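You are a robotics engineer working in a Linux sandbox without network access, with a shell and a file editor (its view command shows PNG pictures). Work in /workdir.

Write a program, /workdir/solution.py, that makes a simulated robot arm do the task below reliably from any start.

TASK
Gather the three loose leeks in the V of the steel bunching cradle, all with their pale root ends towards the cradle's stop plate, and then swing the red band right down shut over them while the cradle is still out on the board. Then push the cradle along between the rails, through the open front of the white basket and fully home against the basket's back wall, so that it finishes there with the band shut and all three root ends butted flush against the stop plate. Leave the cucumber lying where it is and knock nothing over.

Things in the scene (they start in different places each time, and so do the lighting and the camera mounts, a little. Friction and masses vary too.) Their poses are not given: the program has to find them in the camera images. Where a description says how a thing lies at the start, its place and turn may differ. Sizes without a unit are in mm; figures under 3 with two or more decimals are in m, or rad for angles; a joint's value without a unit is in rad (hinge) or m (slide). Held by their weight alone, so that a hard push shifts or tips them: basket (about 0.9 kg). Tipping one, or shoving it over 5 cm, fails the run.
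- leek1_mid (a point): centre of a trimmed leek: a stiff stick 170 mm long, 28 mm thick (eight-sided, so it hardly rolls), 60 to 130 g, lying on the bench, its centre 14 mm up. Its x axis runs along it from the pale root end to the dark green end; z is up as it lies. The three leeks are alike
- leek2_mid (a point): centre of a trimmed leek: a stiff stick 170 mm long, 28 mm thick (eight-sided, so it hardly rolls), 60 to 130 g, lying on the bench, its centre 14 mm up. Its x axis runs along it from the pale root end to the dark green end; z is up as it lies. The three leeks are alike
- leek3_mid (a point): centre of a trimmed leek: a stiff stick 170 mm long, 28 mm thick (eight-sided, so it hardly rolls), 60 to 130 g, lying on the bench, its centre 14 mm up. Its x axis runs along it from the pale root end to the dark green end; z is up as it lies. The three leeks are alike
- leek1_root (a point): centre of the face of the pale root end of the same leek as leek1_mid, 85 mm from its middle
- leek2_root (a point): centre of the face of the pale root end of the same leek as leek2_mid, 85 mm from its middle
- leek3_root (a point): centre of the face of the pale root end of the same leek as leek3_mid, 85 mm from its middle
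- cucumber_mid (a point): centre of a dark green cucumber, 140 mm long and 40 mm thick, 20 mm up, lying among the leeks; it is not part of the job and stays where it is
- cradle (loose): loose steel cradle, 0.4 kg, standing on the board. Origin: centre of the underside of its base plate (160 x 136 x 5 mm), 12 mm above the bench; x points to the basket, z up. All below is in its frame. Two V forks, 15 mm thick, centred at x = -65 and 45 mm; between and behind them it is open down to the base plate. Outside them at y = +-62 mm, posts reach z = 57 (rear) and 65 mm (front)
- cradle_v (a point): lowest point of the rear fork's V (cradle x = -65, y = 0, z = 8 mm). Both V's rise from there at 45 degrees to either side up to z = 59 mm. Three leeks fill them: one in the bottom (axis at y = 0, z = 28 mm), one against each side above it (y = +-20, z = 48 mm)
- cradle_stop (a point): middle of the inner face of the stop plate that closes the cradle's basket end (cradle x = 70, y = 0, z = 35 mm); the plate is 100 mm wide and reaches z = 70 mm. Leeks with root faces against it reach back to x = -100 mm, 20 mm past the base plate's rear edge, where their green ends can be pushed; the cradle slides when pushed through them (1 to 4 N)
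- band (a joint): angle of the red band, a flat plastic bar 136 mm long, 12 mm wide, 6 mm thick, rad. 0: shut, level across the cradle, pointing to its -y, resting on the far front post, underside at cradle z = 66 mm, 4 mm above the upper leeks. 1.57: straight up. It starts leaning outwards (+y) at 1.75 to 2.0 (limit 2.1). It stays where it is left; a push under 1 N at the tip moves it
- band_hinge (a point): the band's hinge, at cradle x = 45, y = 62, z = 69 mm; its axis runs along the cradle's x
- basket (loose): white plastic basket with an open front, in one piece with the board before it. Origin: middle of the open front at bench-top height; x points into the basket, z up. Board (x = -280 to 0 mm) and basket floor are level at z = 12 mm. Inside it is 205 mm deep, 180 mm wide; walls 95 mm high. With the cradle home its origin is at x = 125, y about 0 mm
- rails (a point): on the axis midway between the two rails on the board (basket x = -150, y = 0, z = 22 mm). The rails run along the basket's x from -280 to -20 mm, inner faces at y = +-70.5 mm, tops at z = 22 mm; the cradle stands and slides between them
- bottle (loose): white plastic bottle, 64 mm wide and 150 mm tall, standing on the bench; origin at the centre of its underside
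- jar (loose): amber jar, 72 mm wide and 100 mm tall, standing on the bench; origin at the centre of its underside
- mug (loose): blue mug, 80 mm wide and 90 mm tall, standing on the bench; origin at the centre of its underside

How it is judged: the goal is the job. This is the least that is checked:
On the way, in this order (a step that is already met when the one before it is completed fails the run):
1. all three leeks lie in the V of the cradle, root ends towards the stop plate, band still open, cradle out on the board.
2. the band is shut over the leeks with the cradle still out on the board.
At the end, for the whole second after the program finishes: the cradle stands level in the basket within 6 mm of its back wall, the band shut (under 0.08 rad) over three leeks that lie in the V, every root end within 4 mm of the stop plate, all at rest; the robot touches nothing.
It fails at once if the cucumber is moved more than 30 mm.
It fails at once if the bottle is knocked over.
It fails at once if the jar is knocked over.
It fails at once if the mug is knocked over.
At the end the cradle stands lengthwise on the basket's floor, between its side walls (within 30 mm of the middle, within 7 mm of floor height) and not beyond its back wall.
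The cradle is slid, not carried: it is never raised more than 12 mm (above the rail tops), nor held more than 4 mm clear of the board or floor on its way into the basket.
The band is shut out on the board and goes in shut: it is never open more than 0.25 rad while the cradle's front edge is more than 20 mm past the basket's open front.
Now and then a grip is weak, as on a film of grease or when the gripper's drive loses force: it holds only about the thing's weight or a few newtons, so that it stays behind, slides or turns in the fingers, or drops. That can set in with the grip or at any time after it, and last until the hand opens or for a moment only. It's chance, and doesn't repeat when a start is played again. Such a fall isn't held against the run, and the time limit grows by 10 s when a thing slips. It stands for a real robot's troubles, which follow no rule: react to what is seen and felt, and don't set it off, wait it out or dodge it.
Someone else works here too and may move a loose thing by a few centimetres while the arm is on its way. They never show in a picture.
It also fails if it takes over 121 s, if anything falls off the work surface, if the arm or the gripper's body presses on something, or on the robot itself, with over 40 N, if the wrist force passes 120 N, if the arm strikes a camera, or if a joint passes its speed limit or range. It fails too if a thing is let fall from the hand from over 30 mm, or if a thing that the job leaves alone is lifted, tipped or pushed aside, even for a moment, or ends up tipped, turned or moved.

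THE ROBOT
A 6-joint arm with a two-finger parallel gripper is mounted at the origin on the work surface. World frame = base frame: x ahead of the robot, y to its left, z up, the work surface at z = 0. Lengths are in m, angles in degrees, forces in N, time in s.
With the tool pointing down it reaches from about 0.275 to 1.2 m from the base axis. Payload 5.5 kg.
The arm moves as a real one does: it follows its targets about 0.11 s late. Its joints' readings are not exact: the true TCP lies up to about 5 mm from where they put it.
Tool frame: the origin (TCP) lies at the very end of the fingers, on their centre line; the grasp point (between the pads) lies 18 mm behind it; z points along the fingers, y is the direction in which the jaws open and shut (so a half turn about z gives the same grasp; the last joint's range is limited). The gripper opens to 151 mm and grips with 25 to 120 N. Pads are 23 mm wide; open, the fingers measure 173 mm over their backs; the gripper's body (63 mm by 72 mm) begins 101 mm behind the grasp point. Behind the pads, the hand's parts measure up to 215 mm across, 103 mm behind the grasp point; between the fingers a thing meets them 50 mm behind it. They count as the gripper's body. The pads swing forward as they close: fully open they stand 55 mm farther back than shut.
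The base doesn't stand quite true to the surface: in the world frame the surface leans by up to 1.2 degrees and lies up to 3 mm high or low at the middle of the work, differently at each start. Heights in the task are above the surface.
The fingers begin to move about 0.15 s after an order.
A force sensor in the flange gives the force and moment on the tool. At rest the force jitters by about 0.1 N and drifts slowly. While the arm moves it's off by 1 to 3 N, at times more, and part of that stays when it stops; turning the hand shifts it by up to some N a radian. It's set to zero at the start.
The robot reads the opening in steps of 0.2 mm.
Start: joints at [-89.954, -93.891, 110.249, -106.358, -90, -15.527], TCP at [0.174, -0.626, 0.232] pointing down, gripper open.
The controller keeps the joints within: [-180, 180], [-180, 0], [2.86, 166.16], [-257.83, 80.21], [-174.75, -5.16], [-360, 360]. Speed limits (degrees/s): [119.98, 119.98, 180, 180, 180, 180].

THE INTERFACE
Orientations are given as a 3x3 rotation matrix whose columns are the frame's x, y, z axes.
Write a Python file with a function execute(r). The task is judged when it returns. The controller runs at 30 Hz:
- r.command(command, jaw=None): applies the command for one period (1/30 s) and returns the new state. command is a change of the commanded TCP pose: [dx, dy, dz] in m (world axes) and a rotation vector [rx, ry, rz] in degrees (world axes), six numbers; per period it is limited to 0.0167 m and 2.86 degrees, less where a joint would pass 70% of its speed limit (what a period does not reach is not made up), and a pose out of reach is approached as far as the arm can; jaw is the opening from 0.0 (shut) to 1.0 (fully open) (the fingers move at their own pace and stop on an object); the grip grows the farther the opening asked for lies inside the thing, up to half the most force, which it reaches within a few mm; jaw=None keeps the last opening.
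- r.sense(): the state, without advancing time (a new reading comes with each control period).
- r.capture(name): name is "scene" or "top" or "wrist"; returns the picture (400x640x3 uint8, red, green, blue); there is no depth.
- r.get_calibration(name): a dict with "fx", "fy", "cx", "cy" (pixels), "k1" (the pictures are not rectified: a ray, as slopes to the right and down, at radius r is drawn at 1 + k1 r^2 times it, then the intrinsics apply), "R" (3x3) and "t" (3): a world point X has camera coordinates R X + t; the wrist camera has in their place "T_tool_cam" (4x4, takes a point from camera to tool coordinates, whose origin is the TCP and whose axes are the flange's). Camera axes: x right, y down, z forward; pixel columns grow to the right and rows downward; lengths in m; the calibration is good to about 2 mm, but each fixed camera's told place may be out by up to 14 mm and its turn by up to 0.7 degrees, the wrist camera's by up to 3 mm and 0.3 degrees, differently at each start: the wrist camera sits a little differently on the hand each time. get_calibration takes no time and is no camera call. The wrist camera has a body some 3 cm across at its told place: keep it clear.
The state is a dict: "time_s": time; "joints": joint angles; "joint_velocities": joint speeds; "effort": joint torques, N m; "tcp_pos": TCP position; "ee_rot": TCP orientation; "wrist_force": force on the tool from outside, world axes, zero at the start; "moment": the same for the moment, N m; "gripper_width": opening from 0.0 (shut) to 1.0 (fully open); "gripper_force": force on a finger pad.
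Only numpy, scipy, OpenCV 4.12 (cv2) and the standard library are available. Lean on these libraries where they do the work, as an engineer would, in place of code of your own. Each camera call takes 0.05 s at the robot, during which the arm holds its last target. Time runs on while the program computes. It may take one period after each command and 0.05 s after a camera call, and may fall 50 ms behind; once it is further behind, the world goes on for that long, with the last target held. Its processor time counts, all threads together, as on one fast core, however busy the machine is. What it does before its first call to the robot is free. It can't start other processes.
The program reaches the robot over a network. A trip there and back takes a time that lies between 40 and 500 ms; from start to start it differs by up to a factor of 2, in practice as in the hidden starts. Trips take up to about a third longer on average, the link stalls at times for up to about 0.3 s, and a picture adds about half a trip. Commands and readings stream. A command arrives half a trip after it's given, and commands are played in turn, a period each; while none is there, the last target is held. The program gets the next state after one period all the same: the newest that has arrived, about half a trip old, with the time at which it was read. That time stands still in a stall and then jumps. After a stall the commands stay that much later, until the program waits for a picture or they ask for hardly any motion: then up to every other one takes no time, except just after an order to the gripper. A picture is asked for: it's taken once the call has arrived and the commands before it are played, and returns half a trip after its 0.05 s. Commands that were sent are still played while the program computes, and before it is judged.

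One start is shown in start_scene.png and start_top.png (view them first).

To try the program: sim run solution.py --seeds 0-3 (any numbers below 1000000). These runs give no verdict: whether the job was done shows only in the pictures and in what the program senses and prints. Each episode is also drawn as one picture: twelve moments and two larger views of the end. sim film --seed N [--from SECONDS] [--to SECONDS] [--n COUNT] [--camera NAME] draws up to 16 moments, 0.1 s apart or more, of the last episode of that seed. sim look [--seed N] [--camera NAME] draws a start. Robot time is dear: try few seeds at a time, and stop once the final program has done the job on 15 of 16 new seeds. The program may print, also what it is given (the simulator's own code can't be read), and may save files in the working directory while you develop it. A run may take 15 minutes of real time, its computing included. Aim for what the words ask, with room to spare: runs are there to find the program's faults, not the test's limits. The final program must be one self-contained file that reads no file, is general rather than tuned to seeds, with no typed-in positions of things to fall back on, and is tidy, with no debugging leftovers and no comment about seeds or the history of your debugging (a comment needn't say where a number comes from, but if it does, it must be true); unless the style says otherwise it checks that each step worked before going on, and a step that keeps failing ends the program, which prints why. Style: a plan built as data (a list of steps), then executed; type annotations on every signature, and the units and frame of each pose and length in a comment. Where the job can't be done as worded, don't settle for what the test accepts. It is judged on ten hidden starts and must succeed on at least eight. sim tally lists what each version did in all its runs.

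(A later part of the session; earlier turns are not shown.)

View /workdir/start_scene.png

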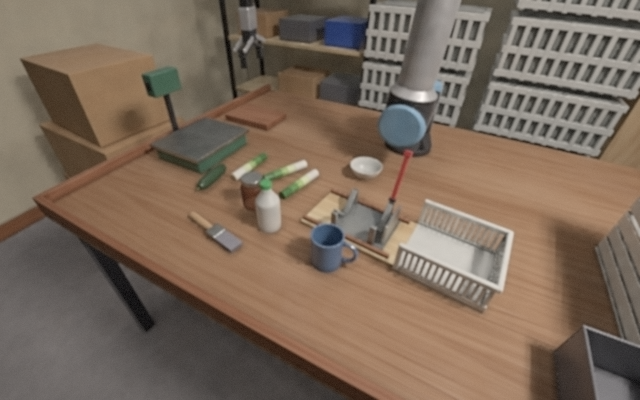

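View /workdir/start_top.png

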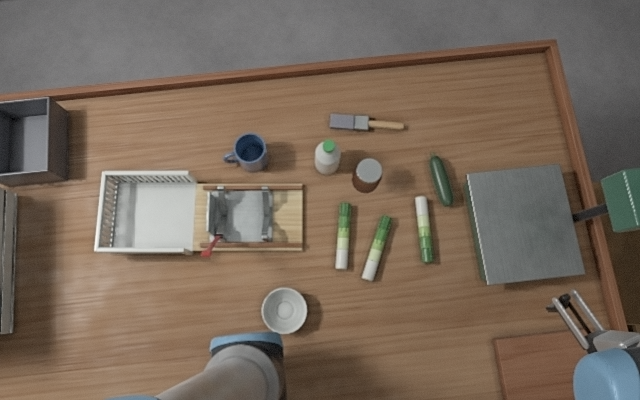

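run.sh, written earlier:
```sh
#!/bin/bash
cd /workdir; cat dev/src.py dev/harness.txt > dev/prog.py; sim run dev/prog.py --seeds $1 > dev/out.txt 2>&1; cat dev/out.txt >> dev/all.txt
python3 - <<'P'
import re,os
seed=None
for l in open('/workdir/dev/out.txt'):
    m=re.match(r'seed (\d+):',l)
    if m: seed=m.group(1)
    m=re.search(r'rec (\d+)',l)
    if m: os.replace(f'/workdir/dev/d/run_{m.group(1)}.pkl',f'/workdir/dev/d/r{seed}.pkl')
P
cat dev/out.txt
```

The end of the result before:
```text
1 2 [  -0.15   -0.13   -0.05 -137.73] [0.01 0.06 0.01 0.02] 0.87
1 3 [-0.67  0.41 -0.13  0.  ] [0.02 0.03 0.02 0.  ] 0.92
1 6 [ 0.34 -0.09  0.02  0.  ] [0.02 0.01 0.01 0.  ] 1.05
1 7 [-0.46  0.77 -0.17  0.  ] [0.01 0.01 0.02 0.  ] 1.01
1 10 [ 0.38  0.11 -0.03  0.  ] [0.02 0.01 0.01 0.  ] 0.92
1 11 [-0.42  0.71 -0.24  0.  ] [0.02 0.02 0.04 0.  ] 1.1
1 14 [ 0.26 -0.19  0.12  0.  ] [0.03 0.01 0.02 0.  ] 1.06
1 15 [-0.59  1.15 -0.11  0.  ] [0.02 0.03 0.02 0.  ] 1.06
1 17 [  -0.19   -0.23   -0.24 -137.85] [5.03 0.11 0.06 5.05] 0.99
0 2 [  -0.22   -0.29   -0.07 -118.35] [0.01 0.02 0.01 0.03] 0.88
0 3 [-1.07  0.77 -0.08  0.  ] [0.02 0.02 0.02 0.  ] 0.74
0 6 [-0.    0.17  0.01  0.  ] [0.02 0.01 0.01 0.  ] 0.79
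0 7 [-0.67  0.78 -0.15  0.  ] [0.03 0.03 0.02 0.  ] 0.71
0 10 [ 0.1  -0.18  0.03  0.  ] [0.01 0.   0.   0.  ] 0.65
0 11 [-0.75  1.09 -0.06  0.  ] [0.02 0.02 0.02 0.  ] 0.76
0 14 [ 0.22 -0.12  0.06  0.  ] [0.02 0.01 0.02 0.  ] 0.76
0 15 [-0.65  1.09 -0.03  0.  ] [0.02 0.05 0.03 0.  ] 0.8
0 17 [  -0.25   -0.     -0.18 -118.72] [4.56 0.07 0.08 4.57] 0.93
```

```bash
cd /workdir/dev; ./run.sh 2-7 | grep -v -E "final|close|lifted 25|drawn"
```

```text
seed 2: ran (70.33 s, 3.55 s of it while the program computed)
  peaks (forces smoothed over 0.04 s; joint_speed as a share of its limit): {'wrist_N': 24.32, 'joint_speed': 0.59}; upsets: ['leek1 was moved 19 mm at 9.3 s']
  printed:
        1.7 mount [0.56 1.71 1.3 ] [0.02 0.03 0.01] 0.55 3
      1.7 s  done: calibrate the wrist camera
        4.9 track [-6.07 10.22  0.    0.   -0.   -1.73] [-127.44    1.02] 0.27 0.77
        6.5 track [-0.69 -0.24 -0.    0.   -0.    0.09] [-126.48    0.21] 0.75 0.74
        6.6 survey [476.57  19.68  13.78   0.41  -0.38  82.41] [-127.22    0.55   12.      0.      0.     -0.16] 1.82
      6.2 s  done: survey the cradle
        8.6 study [-435.8   -28.52   16.43    0.     -0.     99.19] 0.91 Grasp(along=np.float64(0.001), across=np.float64(0.0), opening=43, room=np.float64(7.5)) False
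        12.0 lifted 23.9 0.0
    The leek stayed behind; trying again.
        13.3 study [-435.95  -28.15   16.14    0.     -0.     99.06] 0.87 Grasp(along=np.float64(0.001), across=np.float64(0.0), opening=43, room=np.float64(7.5)) False
        18.9 in hand [ 0.12  0.24 -0.4  -0.92  0.    0.16] 0.82 0.83 0.88 25.23
        19.1 track [ 0.46  0.3  -0.   -0.   -0.   -0.14] [-126.2     0.85] 0.77 0.77
        22.9 track [-0.67 -1.34 -0.    0.    0.    0.22] [-126.18   -0.95] 0.74 0.74
        22.9 seat (0, 28) 0.92 0.87 3.43 0.31 0.16
     22.7 s  done: load the first leek
        25.0 study [-522.88  -80.36   15.21   -0.      0.    -97.25] 0.94 Grasp(along=np.float64(0.001), across=np.float64(0.0), opening=43, room=np.float64(7.5)) False
        31.0 in hand [-0.09  0.25 -1.16 -1.34  0.   -0.01] 0.81 0.81 0.83 25.23
        31.3 track [ 0.53 -0.06  0.    0.   -0.   -0.2 ] [-126.19   -0.64] 0.8 0.8
        34.9 track [-0.82 -0.19 -0.    0.   -0.    0.06] [-126.49   -1.03] 0.77 0.76
        34.9 seat (20, 48) 0.89 0.68 3.02 0.28 0.95
        34.9 seat (0, 28) 0.75 0.9 3.25 0.14 0.32
     34.5 s  done: load the second leek
        37.1 study [-659.36  -76.3    14.03   -0.     -0.    -95.33] 0.91 Grasp(along=np.float64(-0.032), across=np.float64(0.002), opening=37, room=np.float64(2.442462185229302)) False
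        44.5 in hand [-0.57  0.15 -2.85 -3.16 -0.   -0.04] 0.76 0.78 0.87 25.23
        44.8 track [ 1.3  -0.24  0.   -0.   -0.   -0.06] [-126.9    -0.95] 0.81 0.8
        48.3 track [-1.24 -0.32 -0.    0.   -0.    0.65] [-126.41   -1.71] 0.76 0.77
        48.3 seat (20, 48) 0.89 0.68 3.18 0.47 0.99
        48.3 seat (-20, 48) 0.88 0.7 3.33 1.08 1.34
        48.4 seat (0, 28) 0.57 0.63 2.5 0.0 0.0
     48.0 s  done: load the third leek
        54.9 band True [ 45.01 -47.45  72.72   0.     0.     0.  ] [-4.1   2.65  1.87]
        57.0 track [ 0.59 -0.34  0.   -0.   -0.    0.18] [-126.7    -1.94] 0.81 0.68
        57.0 band angle 0.0 [-126.7    -1.94   12.     -0.     -0.      0.47]
     56.6 s  done: shut the band
        58.8 track [ 0.03  0.61 -0.    0.    0.   -0.06] [-126.45   -1.87] 0.89 0.9
        66.9 pushed -0.67 [-4.17 -2.43  3.37]
        68.8 seat (20, 48) 0.79 0.66 0.22 0.29 0.24
        68.9 seat (-20, 48) 0.81 0.7 0.27 0.54 0.35
        68.9 seat (0, 28) 0.52 0.57 -1.6 0.0 0.0
        68.9 home [124.36  -0.28  12.    -0.     0.     0.04] 0.02 0.76 [494.1  147.58   2.71   0.41  -0.38  82.64]
    As seen, the cradle is 0.6 mm from the back wall, the band at 0.02 rad, the roots 0.2, 0.3, -1.6 mm from the stop plate.
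     68.8 s  done: push the cradle home
    rec 8271
seed 3: ran (69.85 s, 3.73 s of it while the program computed)
  peaks (forces smoothed over 0.04 s; joint_speed as a share of its limit): {'wrist_N': 11.53, 'joint_speed': 0.58}; upsets: ['leek1 was moved 25 mm at 3.2 s']
  printed:
        1.7 mount [ 0.25 -0.3  -1.08] [ 0.01 -0.   -0.02] 0.52 3
      1.7 s  done: calibrate the wrist camera
        5.0 track [ 5.64  4.54 -0.   -0.   -0.   -0.91] [-147.14    1.4 ] 0.36 0.63
        6.6 track [-0.2  -0.23 -0.    0.   -0.   -0.02] [-147.08   -0.49] 0.64 0.64
        6.7 survey [554.53  -3.07  11.1   -0.52  -1.16  91.1 ] [-147.72   -0.64   12.      0.      0.      0.11] 1.94
      6.3 s  done: survey the cradle
        8.6 study [-346.4    96.2    13.82    0.      0.   -112.41] 0.89 Grasp(along=np.float64(0.001), across=np.float64(0.0), opening=43, room=np.float64(7.5)) False
        14.1 in hand [-0.31 -0.1  -0.41 -2.16 -0.    0.09] 0.8 0.81 0.79 25.23
        14.3 track [ 0.68 -0.12 -0.    0.   -0.    0.06] [-147.45   -0.33] 0.68 0.7
        18.4 track [-1.16  0.22 -0.    0.   -0.    0.3 ] [-147.62   -1.11] 0.62 0.62
        18.4 seat (0, 28) 0.9 0.84 2.95 0.39 0.83
     17.9 s  done: load the first leek
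        20.8 study [-563.38   94.59   11.88   -0.      0.     65.54] 0.92 Grasp(along=np.float64(0.001), across=np.float64(0.0), opening=43, room=np.float64(7.5)) False
        24.2 lifted 23.9 0.0
    The leek stayed behind; trying again.
        25.5 study [-562.85   94.76   12.12   -0.     -0.     65.55] 0.93 Grasp(along=np.float64(0.001), across=np.float64(0.0), opening=43, room=np.float64(7.5)) False
        31.6 in hand [ 0.02 -0.08 -0.37 -0.3  -0.    0.1 ] 0.78 0.8 0.82 25.23
        31.8 track [ 0.9  -0.89 -0.    0.   -0.   -0.3 ] [-147.29   -0.99] 0.78 0.77
        35.4 track [-0.67  0.66 -0.    0.   -0.    0.17] [-147.26   -1.11] 0.68 0.68
        35.4 seat (20, 48) 0.86 0.68 3.38 0.27 1.44
        35.4 seat (0, 28) 0.74 0.79 3.1 0.25 0.06
     35.1 s  done: load the second leek
        37.7 study [-648.74   46.55    9.83    0.      0.   -114.09] 0.88 Grasp(along=np.float64(-0.005), across=np.float64(0.0), opening=43, room=np.float64(7.5)) False
        43.6 in hand [-0.14 -0.08 -0.28 -1.26 -0.    0.17] 0.76 0.79 0.82 25.23
        43.9 track [ 1.72 -0.64 -0.    0.   -0.    0.34] [-146.65   -1.02] 0.72 0.73
        47.5 track [-1.68  0.83 -0.    0.   -0.   -0.17] [-147.47   -0.97] 0.67 0.67
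        47.5 seat (20, 48) 0.84 0.65 3.2 0.51 1.28
        47.5 seat (-20, 48) 0.85 0.66 2.05 0.39 0.84
        47.6 seat (0, 28) 0.58 0.7 3.01 0.0 0.0
     47.2 s  done: load the third leek
        54.1 band True [ 45.   -47.47  72.81  -0.     0.01   0.  ] [-3.94 -2.06  2.99]
        56.2 track [ 0.13 -0.69  0.   -0.   -0.   -0.31] [-147.83   -1.32] 0.76 0.66
        56.2 band angle -0.02 [-147.83   -1.32   12.      0.     -0.      0.08]
     55.8 s  done: shut the band
        58.0 track [ 0.74 -0.03 -0.    0.    0.    0.15] [-147.08   -1.62] 0.71 0.72
        66.3 pushed -0.06 [-3.06 -7.14  3.24]
        68.3 seat (20, 48) 0.77 0.67 0.63 0.27 0.27
        68.3 seat (-20, 48) 0.74 0.65 0.67 0.36 0.14
        68.3 seat (0, 28) 0.53 0.7 0.82 0.0 0.0
        68.3 home [124.23   1.7   12.     0.    -0.     0.14] 0.04 0.63 [551.81 146.83  -2.27  -0.52  -1.16  91.12]
    As seen, the cradle is 0.8 mm from the back wall, the band at 0.04 rad, the roots 0.6, 0.7, 0.8 mm from the stop plate.
     68.3 s  done: push the cradle home
    rec 61063
seed 4: ran (66.83 s, 3.77 s of it while the program computed)
  peaks (forces smoothed over 0.04 s; joint_speed as a share of its limit): {'wrist_N': 12.76, 'joint_speed': 0.56}
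  printed:
        1.6 mount [ 0.13 -1.8   2.09] [ 0.    0.01 -0.02] 0.5 3
      1.6 s  done: calibrate the wrist camera
        5.0 track [ -2.65 -11.44   0.    -0.     0.    -1.37] [-127.71   -0.94] 0.36 0.62
        6.4 track [-0.41  1.22 -0.    0.    0.   -0.06] [-126.51   -1.11] 0.62 0.63
        6.5 survey [578.12 -56.27  14.91  -1.07   0.34  82.61] [-127.39   -1.61   12.     -0.     -0.      0.01] 1.96
      6.1 s  done: survey the cradle
        8.5 study [-333.3    86.42   14.57   -0.     -0.    -98.62] 0.9 Grasp(along=np.float64(0.001), across=np.float64(0.0), opening=43, room=np.float64(7.5)) False
        14.0 in hand [-0.23  0.09 -0.53 -1.64 -0.    0.34] 0.84 0.84 0.85 25.23
        14.3 track [ 0.47  0.76 -0.    0.   -0.   -0.06] [-126.54   -0.6 ] 0.73 0.74
        18.0 track [-1.12 -0.65 -0.    0.    0.    0.05] [-127.18   -2.26] 0.62 0.6
        18.0 seat (0, 28) 0.96 0.85 2.9 1.18 0.43
     17.7 s  done: load the first leek
        20.1 study [-410.27  -51.73   12.63    0.     -0.    -91.91] 0.84 Grasp(along=np.float64(0.001), across=np.float64(0.0), opening=43, room=np.float64(7.5)) False
        25.7 in hand [-0.24  0.06 -0.52 -2.13 -0.    0.31] 0.84 0.83 0.85 25.23
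        26.0 track [ 1.13  0.29 -0.    0.   -0.   -0.02] [-126.01   -1.18] 0.76 0.77
        29.5 track [-1.08 -0.61 -0.    0.   -0.    0.03] [-127.07   -2.32] 0.68 0.67
        29.5 seat (20, 48) 0.95 0.7 3.05 1.07 0.98
        29.5 seat (0, 28) 0.78 0.81 2.83 1.28 0.3
     29.2 s  done: load the second leek
        31.4 study [-546.67   13.43   12.27    0.     -0.    106.32] 0.85 Grasp(along=np.float64(0.001), across=np.float64(0.0), opening=43, room=np.float64(7.5)) False
        34.7 lifted 23.9 0.0
    The leek stayed behind; trying again.
        36.0 study [-546.33   14.43   12.07    0.     -0.    106.33] 0.83 Grasp(along=np.float64(0.001), across=np.float64(0.0), opening=43, room=np.float64(7.5)) False
        41.6 in hand [-0.04  0.04  0.38 -0.35 -0.    0.33] 0.84 0.83 0.78 25.23
        41.8 track [ 1.12  0.22 -0.    0.   -0.   -0.03] [-126.06   -1.05] 0.77 0.79
        45.3 track [-1.03 -1.21 -0.    0.    0.    0.19] [-127.04   -2.49] 0.74 0.75
        45.3 seat (20, 48) 0.91 0.66 3.06 0.74 1.14
        45.3 seat (-20, 48) 0.94 0.63 3.15 0.26 1.46
        45.3 seat (0, 28) 0.59 1.0 2.35 0.0 0.0
     45.0 s  done: load the third leek
        51.8 band True [ 44.99 -47.46  72.62  -0.     0.    -0.  ] [7.42 3.59 2.34]
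        53.8 track [ 0.05 -0.6   0.   -0.    0.    0.05] [-128.08   -2.65] 0.74 0.46
        53.8 band angle -0.04 [-128.08   -2.65   12.      0.     -0.     -0.  ]
     53.4 s  done: shut the band
        55.6 track [ 1.18 -0.41 -0.    0.    0.   -0.07] [-126.95   -3.72] 0.7 0.69
        63.5 pushed -0.06 [ 6.99 -2.69  3.88]
        65.4 seat (20, 48) 0.86 0.69 0.5 0.31 0.19
        65.4 seat (-20, 48) 0.86 0.65 0.42 0.42 0.37
        65.4 seat (0, 28) 0.55 0.65 -0.98 0.0 0.0
        65.4 home [123.6    3.13  12.    -0.     0.     0.1 ] 0.05 0.54 [594.92  72.18   0.49  -1.07   0.35  83.01]
    As seen, the cradle is 1.4 mm from the back wall, the band at 0.05 rad, the roots 0.5, 0.4, -1.0 mm from the stop plate.
     65.3 s  done: push the cradle home
    rec 91793
seed 5: ran (64.26 s, 3.27 s of it while the program computed)
  peaks (forces smoothed over 0.04 s; joint_speed as a share of its limit): {'wrist_N': 44.71, 'joint_speed': 0.59}
  printed:
        1.8 mount [ 0.73 -2.   -1.89] [ 0.07  0.07 -0.01] 0.35 3
      1.8 s  done: calibrate the wrist camera
        5.1 track [-3.46  0.14 -0.    0.   -0.    3.72] [-149.07   -0.18] 0.66 0.75
        6.7 track [-0.55  0.55 -0.    0.   -0.   -0.04] [-148.47   -0.27] 0.67 0.67
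        6.8 survey [506.55 -23.05  10.95   0.34  -0.01  85.56] [-148.85   -0.08   12.     -0.     -0.     -0.31] 1.76
      6.5 s  done: survey the cradle
        8.8 study [-455.3   -54.79   14.24   -0.     -0.   -111.43] 0.94 Grasp(along=np.float64(0.001), across=np.float64(0.0), opening=43, room=np.float64(7.5)) False
        14.4 in hand [-0.8  -0.06 -0.42 -2.38 -0.   -0.08] 0.75 0.77 0.8 25.23
        14.5 track [ 0.77  0.07 -0.    0.   -0.   -0.07] [-148.3    -0.26] 0.72 0.72
        18.5 track [-1.   -2.13 -0.    0.    0.    0.48] [-148.32   -2.58] 0.71 0.71
        18.5 seat (0, 28) 0.89 0.89 3.74 0.68 0.15
     18.2 s  done: load the first leek
        20.7 study [-543.1   -25.85   14.05   -0.      0.    -95.21] 0.96 Grasp(along=np.float64(0.001), across=np.float64(0.0), opening=43, room=np.float64(7.5)) False
        26.6 in hand [-0.5  -0.15 -0.33 -1.32  0.   -0.12] 0.73 0.75 0.65 25.23
        26.9 track [ 0.68  0.14 -0.    0.   -0.   -0.19] [-148.16   -1.99] 0.69 0.53
        30.5 track [-0.55 -0.02  0.    0.   -0.    0.08] [-148.13   -2.68] 0.76 0.74
        30.5 seat (20, 48) 0.86 0.79 3.37 0.36 0.62
        30.5 seat (0, 28) 0.72 0.83 4.03 0.62 0.37
     30.2 s  done: load the second leek
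        32.8 study [-604.99   39.54   13.02    0.      0.     83.82] 0.86 Grasp(along=np.float64(0.001), across=np.float64(0.0), opening=43, room=np.float64(7.5)) False
        39.0 in hand [-0.11 -0.    0.2  -0.54  0.   -0.07] 0.76 0.77 0.89 25.23
        39.3 track [ 0.73 -0.84 -0.    0.   -0.    0.12] [-148.09   -2.33] 0.67 0.68
        42.9 track [-0.82  1.23 -0.    0.    0.   -0.05] [-148.27   -2.37] 0.72 0.73
        42.9 seat (20, 48) 0.85 0.86 3.25 0.44 0.82
        42.9 seat (-20, 48) 0.79 0.83 3.12 0.66 0.62
        43.0 seat (0, 28) 0.47 0.08 -5.91 0.0 0.0
     42.6 s  done: load the third leek
        48.2 band True [ 45.   -47.32  75.7   -0.    -0.     0.  ] [-0.4  -6.97  2.68]
        50.1 track [ 0.17 -0.34  0.    0.   -0.   -0.03] [-148.94   -2.43] 0.77 0.75
        50.1 band angle 0.01 [-148.94   -2.43   12.      0.      0.      0.01]
     49.9 s  done: shut the band
        52.0 track [ 0.01 -0.48 -0.    0.    0.   -0.05] [-148.57   -2.52] 0.64 0.61
        60.7 pushed -0.81 [  1.27 -12.45   1.46]
        62.7 seat (20, 48) 0.85 0.88 0.49 0.16 0.23
        62.7 seat (-20, 48) 0.76 0.79 0.74 0.27 0.7
        62.7 seat (0, 28) 0.42 0.41 -0.71 0.0 0.0
        62.7 home [124.61  -0.19  12.    -0.    -0.     0.08] 0.04 0.49 [517.39 128.36  -0.14   0.34  -0.01  85.88]
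    As seen, the cradle is 0.4 mm from the back wall, the band at 0.04 rad, the roots 0.5, 0.7, -0.7 mm from the stop plate.
     62.6 s  done: push the cradle home
    rec 5906
seed 6: ran (64.36 s, 3.58 s of it while the program computed)
  peaks (forces smoothed over 0.04 s; joint_speed as a share of its limit): {'wrist_N': 21.42, 'joint_speed': 0.58}
  printed:
        1.8 mount [ 1.1  -0.29 -1.07] [-0.02  0.01 -0.04] 0.57 3
      1.8 s  done: calibrate the wrist camera
        5.1 track [-2.3  -2.99  0.   -0.    0.   -0.27] [-111.63    0.08] 0.38 0.63
        6.4 track [-0.35  0.57 -0.    0.    0.   -0.16] [-110.63    0.31] 0.7 0.7
        6.5 survey [578.97  66.36  15.89  -0.49   0.6   87.58] [-111.49    0.27   12.      0.     -0.     -0.01] 1.91
      6.3 s  done: survey the cradle
        8.7 study [-384.38  140.57   14.4    -0.      0.     82.51] 0.97 Grasp(along=np.float64(0.001), across=np.float64(0.0), opening=43, room=np.float64(7.5)) False
        14.4 in hand [-0.23 -0.2   0.47 -0.5   0.    0.09] 0.75 0.75 0.85 25.23
        14.6 track [ 1.03 -0.54 -0.    0.   -0.   -0.02] [-110.58    0.17] 0.7 0.69
        18.6 track [-0.92 -0.04 -0.    0.    0.    0.04] [-110.48   -1.18] 0.7 0.7
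        18.6 seat (0, 28) 0.9 0.79 3.75 0.56 0.33
     18.2 s  done: load the first leek
        20.7 study [-519.92  -34.08   11.42   -0.      0.   -102.65] 0.9 Grasp(along=np.float64(-0.032), across=np.float64(0.0), opening=40, room=np.float64(6.0)) False
        26.4 in hand [-0.48 -0.36 -2.26 -2.01 -0.   -0.07] 0.68 0.71 0.74 25.23
        26.7 track [ 0.9  -1.38  0.    0.    0.    0.15] [-111.37   -1.11] 0.76 0.76
        30.3 track [-0.79  0.63 -0.    0.    0.    0.15] [-110.52   -1.45] 0.71 0.71
        30.3 seat (20, 48) 0.9 0.8 4.11 1.05 0.74
        30.4 seat (0, 28) 0.7 0.84 3.11 0.62 0.28
     30.0 s  done: load the second leek
        32.5 study [-621.75  103.46   10.66   -0.      0.   -109.24] 0.87 Grasp(along=np.float64(0.001), across=np.float64(0.0), opening=43, room=np.float64(7.5)) False
        38.3 in hand [-1.22 -0.35 -1.88  0.62  0.    0.01] 0.75 0.76 0.79 25.01
        38.6 track [ 1.06 -0.97 -0.    0.   -0.    0.05] [-110.32   -1.37] 0.81 0.79
        42.2 track [-0.81 -0.49 -0.    0.    0.   -0.02] [-110.35   -2.59] 0.69 0.69
        42.2 seat (20, 48) 0.85 0.82 4.11 0.53 0.82
        42.2 seat (-20, 48) 0.89 0.84 3.42 0.43 0.64
        42.2 seat (0, 28) 0.5 0.52 2.23 0.0 0.0
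     41.8 s  done: load the third leek
        49.1 band True [ 44.99 -47.52  71.99  -0.     0.01   0.  ] [-7.24 -8.3   3.83]
        51.3 track [-0.06 -0.17  0.    0.    0.   -0.1 ] [-110.83   -2.8 ] 0.75 0.59
        51.3 band angle -0.01 [-110.83   -2.8    12.     -0.      0.      0.06]
     50.9 s  done: shut the band
        53.1 track [ 0.44 -0.4  -0.    0.    0.    0.02] [-110.97   -2.61] 0.6 0.55
        60.9 pushed -0.24 [ -5.51 -12.74   2.68]
        62.8 seat (20, 48) 0.82 0.77 -0.29 0.4 1.62
        62.8 seat (-20, 48) 0.85 0.83 0.48 0.57 0.78
        62.8 seat (0, 28) 0.43 0.26 -0.84 0.0 0.0
        62.8 home [124.73   0.32  12.    -0.     0.     0.05] 0.03 0.53 [584.64 179.47   2.91  -0.49   0.61  87.83]
    As seen, the cradle is 0.3 mm from the back wall, the band at 0.03 rad, the roots -0.3, 0.5, -0.8 mm from the stop plate.
     62.8 s  done: push the cradle home
    rec 88586
seed 7: ran (65.64 s, 3.77 s of it while the program computed)
  peaks (forces smoothed over 0.04 s; joint_speed as a share of its limit): {'wrist_N': 10.92, 'joint_speed': 0.61}
  printed:
        1.9 mount [-0.55 -0.42  0.15] [ 0.01  0.   -0.03] 0.51 3
      1.9 s  done: calibrate the wrist camera
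        5.3 track [-1.53 -1.28  0.   -0.   -0.   -0.65] [-140.79    1.95] 0.41 0.6
        6.8 track [-0.32  1.01 -0.    0.   -0.   -0.01] [-138.85    1.34] 0.71 0.7
        6.8 survey [511.91  46.37  17.37   0.12  -0.52  85.75] [-139.5     1.56   12.     -0.     -0.      0.71] 1.95
      6.5 s  done: survey the cradle
        8.7 study [-397.4    -0.72   13.95    0.      0.   -111.13] 0.89 Grasp(along=np.float64(0.001), across=np.float64(0.0), opening=43, room=np.float64(7.5)) False
        14.5 in hand [-0.16  0.2  -0.5  -1.46 -0.    0.35] 0.78 0.79 0.81 25.23
        14.7 track [ 0.32 -0.37 -0.    0.   -0.    0.02] [-139.21    1.38] 0.74 0.73
        18.6 track [-0.66 -0.34 -0.    0.   -0.   -0.1 ] [-138.79    0.13] 0.68 0.68
        18.6 seat (0, 28) 0.88 0.87 3.84 0.19 0.66
     18.2 s  done: load the first leek
        20.7 study [-563.02  -44.28   11.53   -0.      0.     95.28] 0.93 Grasp(along=np.float64(0.001), across=np.float64(0.0), opening=43, room=np.float64(7.5)) False
        26.4 in hand [-0.12  0.14 -0.28 -0.45 -0.    0.29] 0.78 0.8 0.86 25.23
        26.8 track [ 1.09 -0.57 -0.    0.   -0.    0.05] [-138.57    0.02] 0.73 0.73
        30.7 track [-1.26  0.5  -0.    0.   -0.    0.07] [-139.1     0.14] 0.71 0.69
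        30.7 seat (20, 48) 0.84 0.7 2.95 0.35 1.44
        30.8 seat (0, 28) 0.74 0.87 3.73 0.37 0.59
     30.1 s  done: load the second leek
        33.1 study [-652.95  -23.84   10.94   -0.     -0.    -91.81] 0.88 Grasp(along=np.float64(0.001), across=np.float64(0.0), opening=43, room=np.float64(7.5)) False
        39.1 in hand [-0.09  0.22 -0.6  -1.97 -0.    0.4 ] 0.78 0.79 0.68 25.23
        39.3 track [ 1.04 -0.44 -0.    0.   -0.   -0.09] [-139.07    0.27] 0.74 0.75
        43.0 track [-0.98  0.18 -0.    0.   -0.   -0.05] [-138.98   -0.03] 0.72 0.72
        43.0 seat (20, 48) 0.83 0.63 2.97 0.43 0.93
        43.0 seat (-20, 48) 0.84 0.62 3.33 0.25 1.33
        43.1 seat (0, 28) 0.57 0.64 3.46 0.0 0.0
     42.8 s  done: load the third leek
        49.8 band True [ 45.02 -47.48  72.37   0.     0.01  -0.  ] [-6.32 -1.99  2.2 ]
        51.8 track [ 0.47 -0.52  0.   -0.   -0.   -0.  ] [-139.41   -0.28] 0.76 0.67
        51.8 band angle -0.0 [-139.41   -0.28   12.     -0.      0.      0.41]
     51.5 s  done: shut the band
        53.7 track [ 0.85  0.76 -0.    0.   -0.   -0.26] [-138.56   -0.31] 0.72 0.72
        62.1 pushed -0.49 [-6.75 -6.2   2.67]
        64.1 seat (20, 48) 0.75 0.67 0.22 0.12 0.61
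        64.1 seat (-20, 48) 0.76 0.66 0.46 0.39 0.51
        64.1 seat (0, 28) 0.54 0.55 0.56 0.0 0.0
        64.1 home [123.63   0.88  12.    -0.     0.    -0.02] 0.05 0.46 [526.02 188.26   5.71   0.12  -0.52  85.36]
    As seen, the cradle is 1.4 mm from the back wall, the band at 0.05 rad, the roots 0.2, 0.5, 0.6 mm from the stop plate.
     64.0 s  done: push the cradle home
    rec 4900
6 run
```

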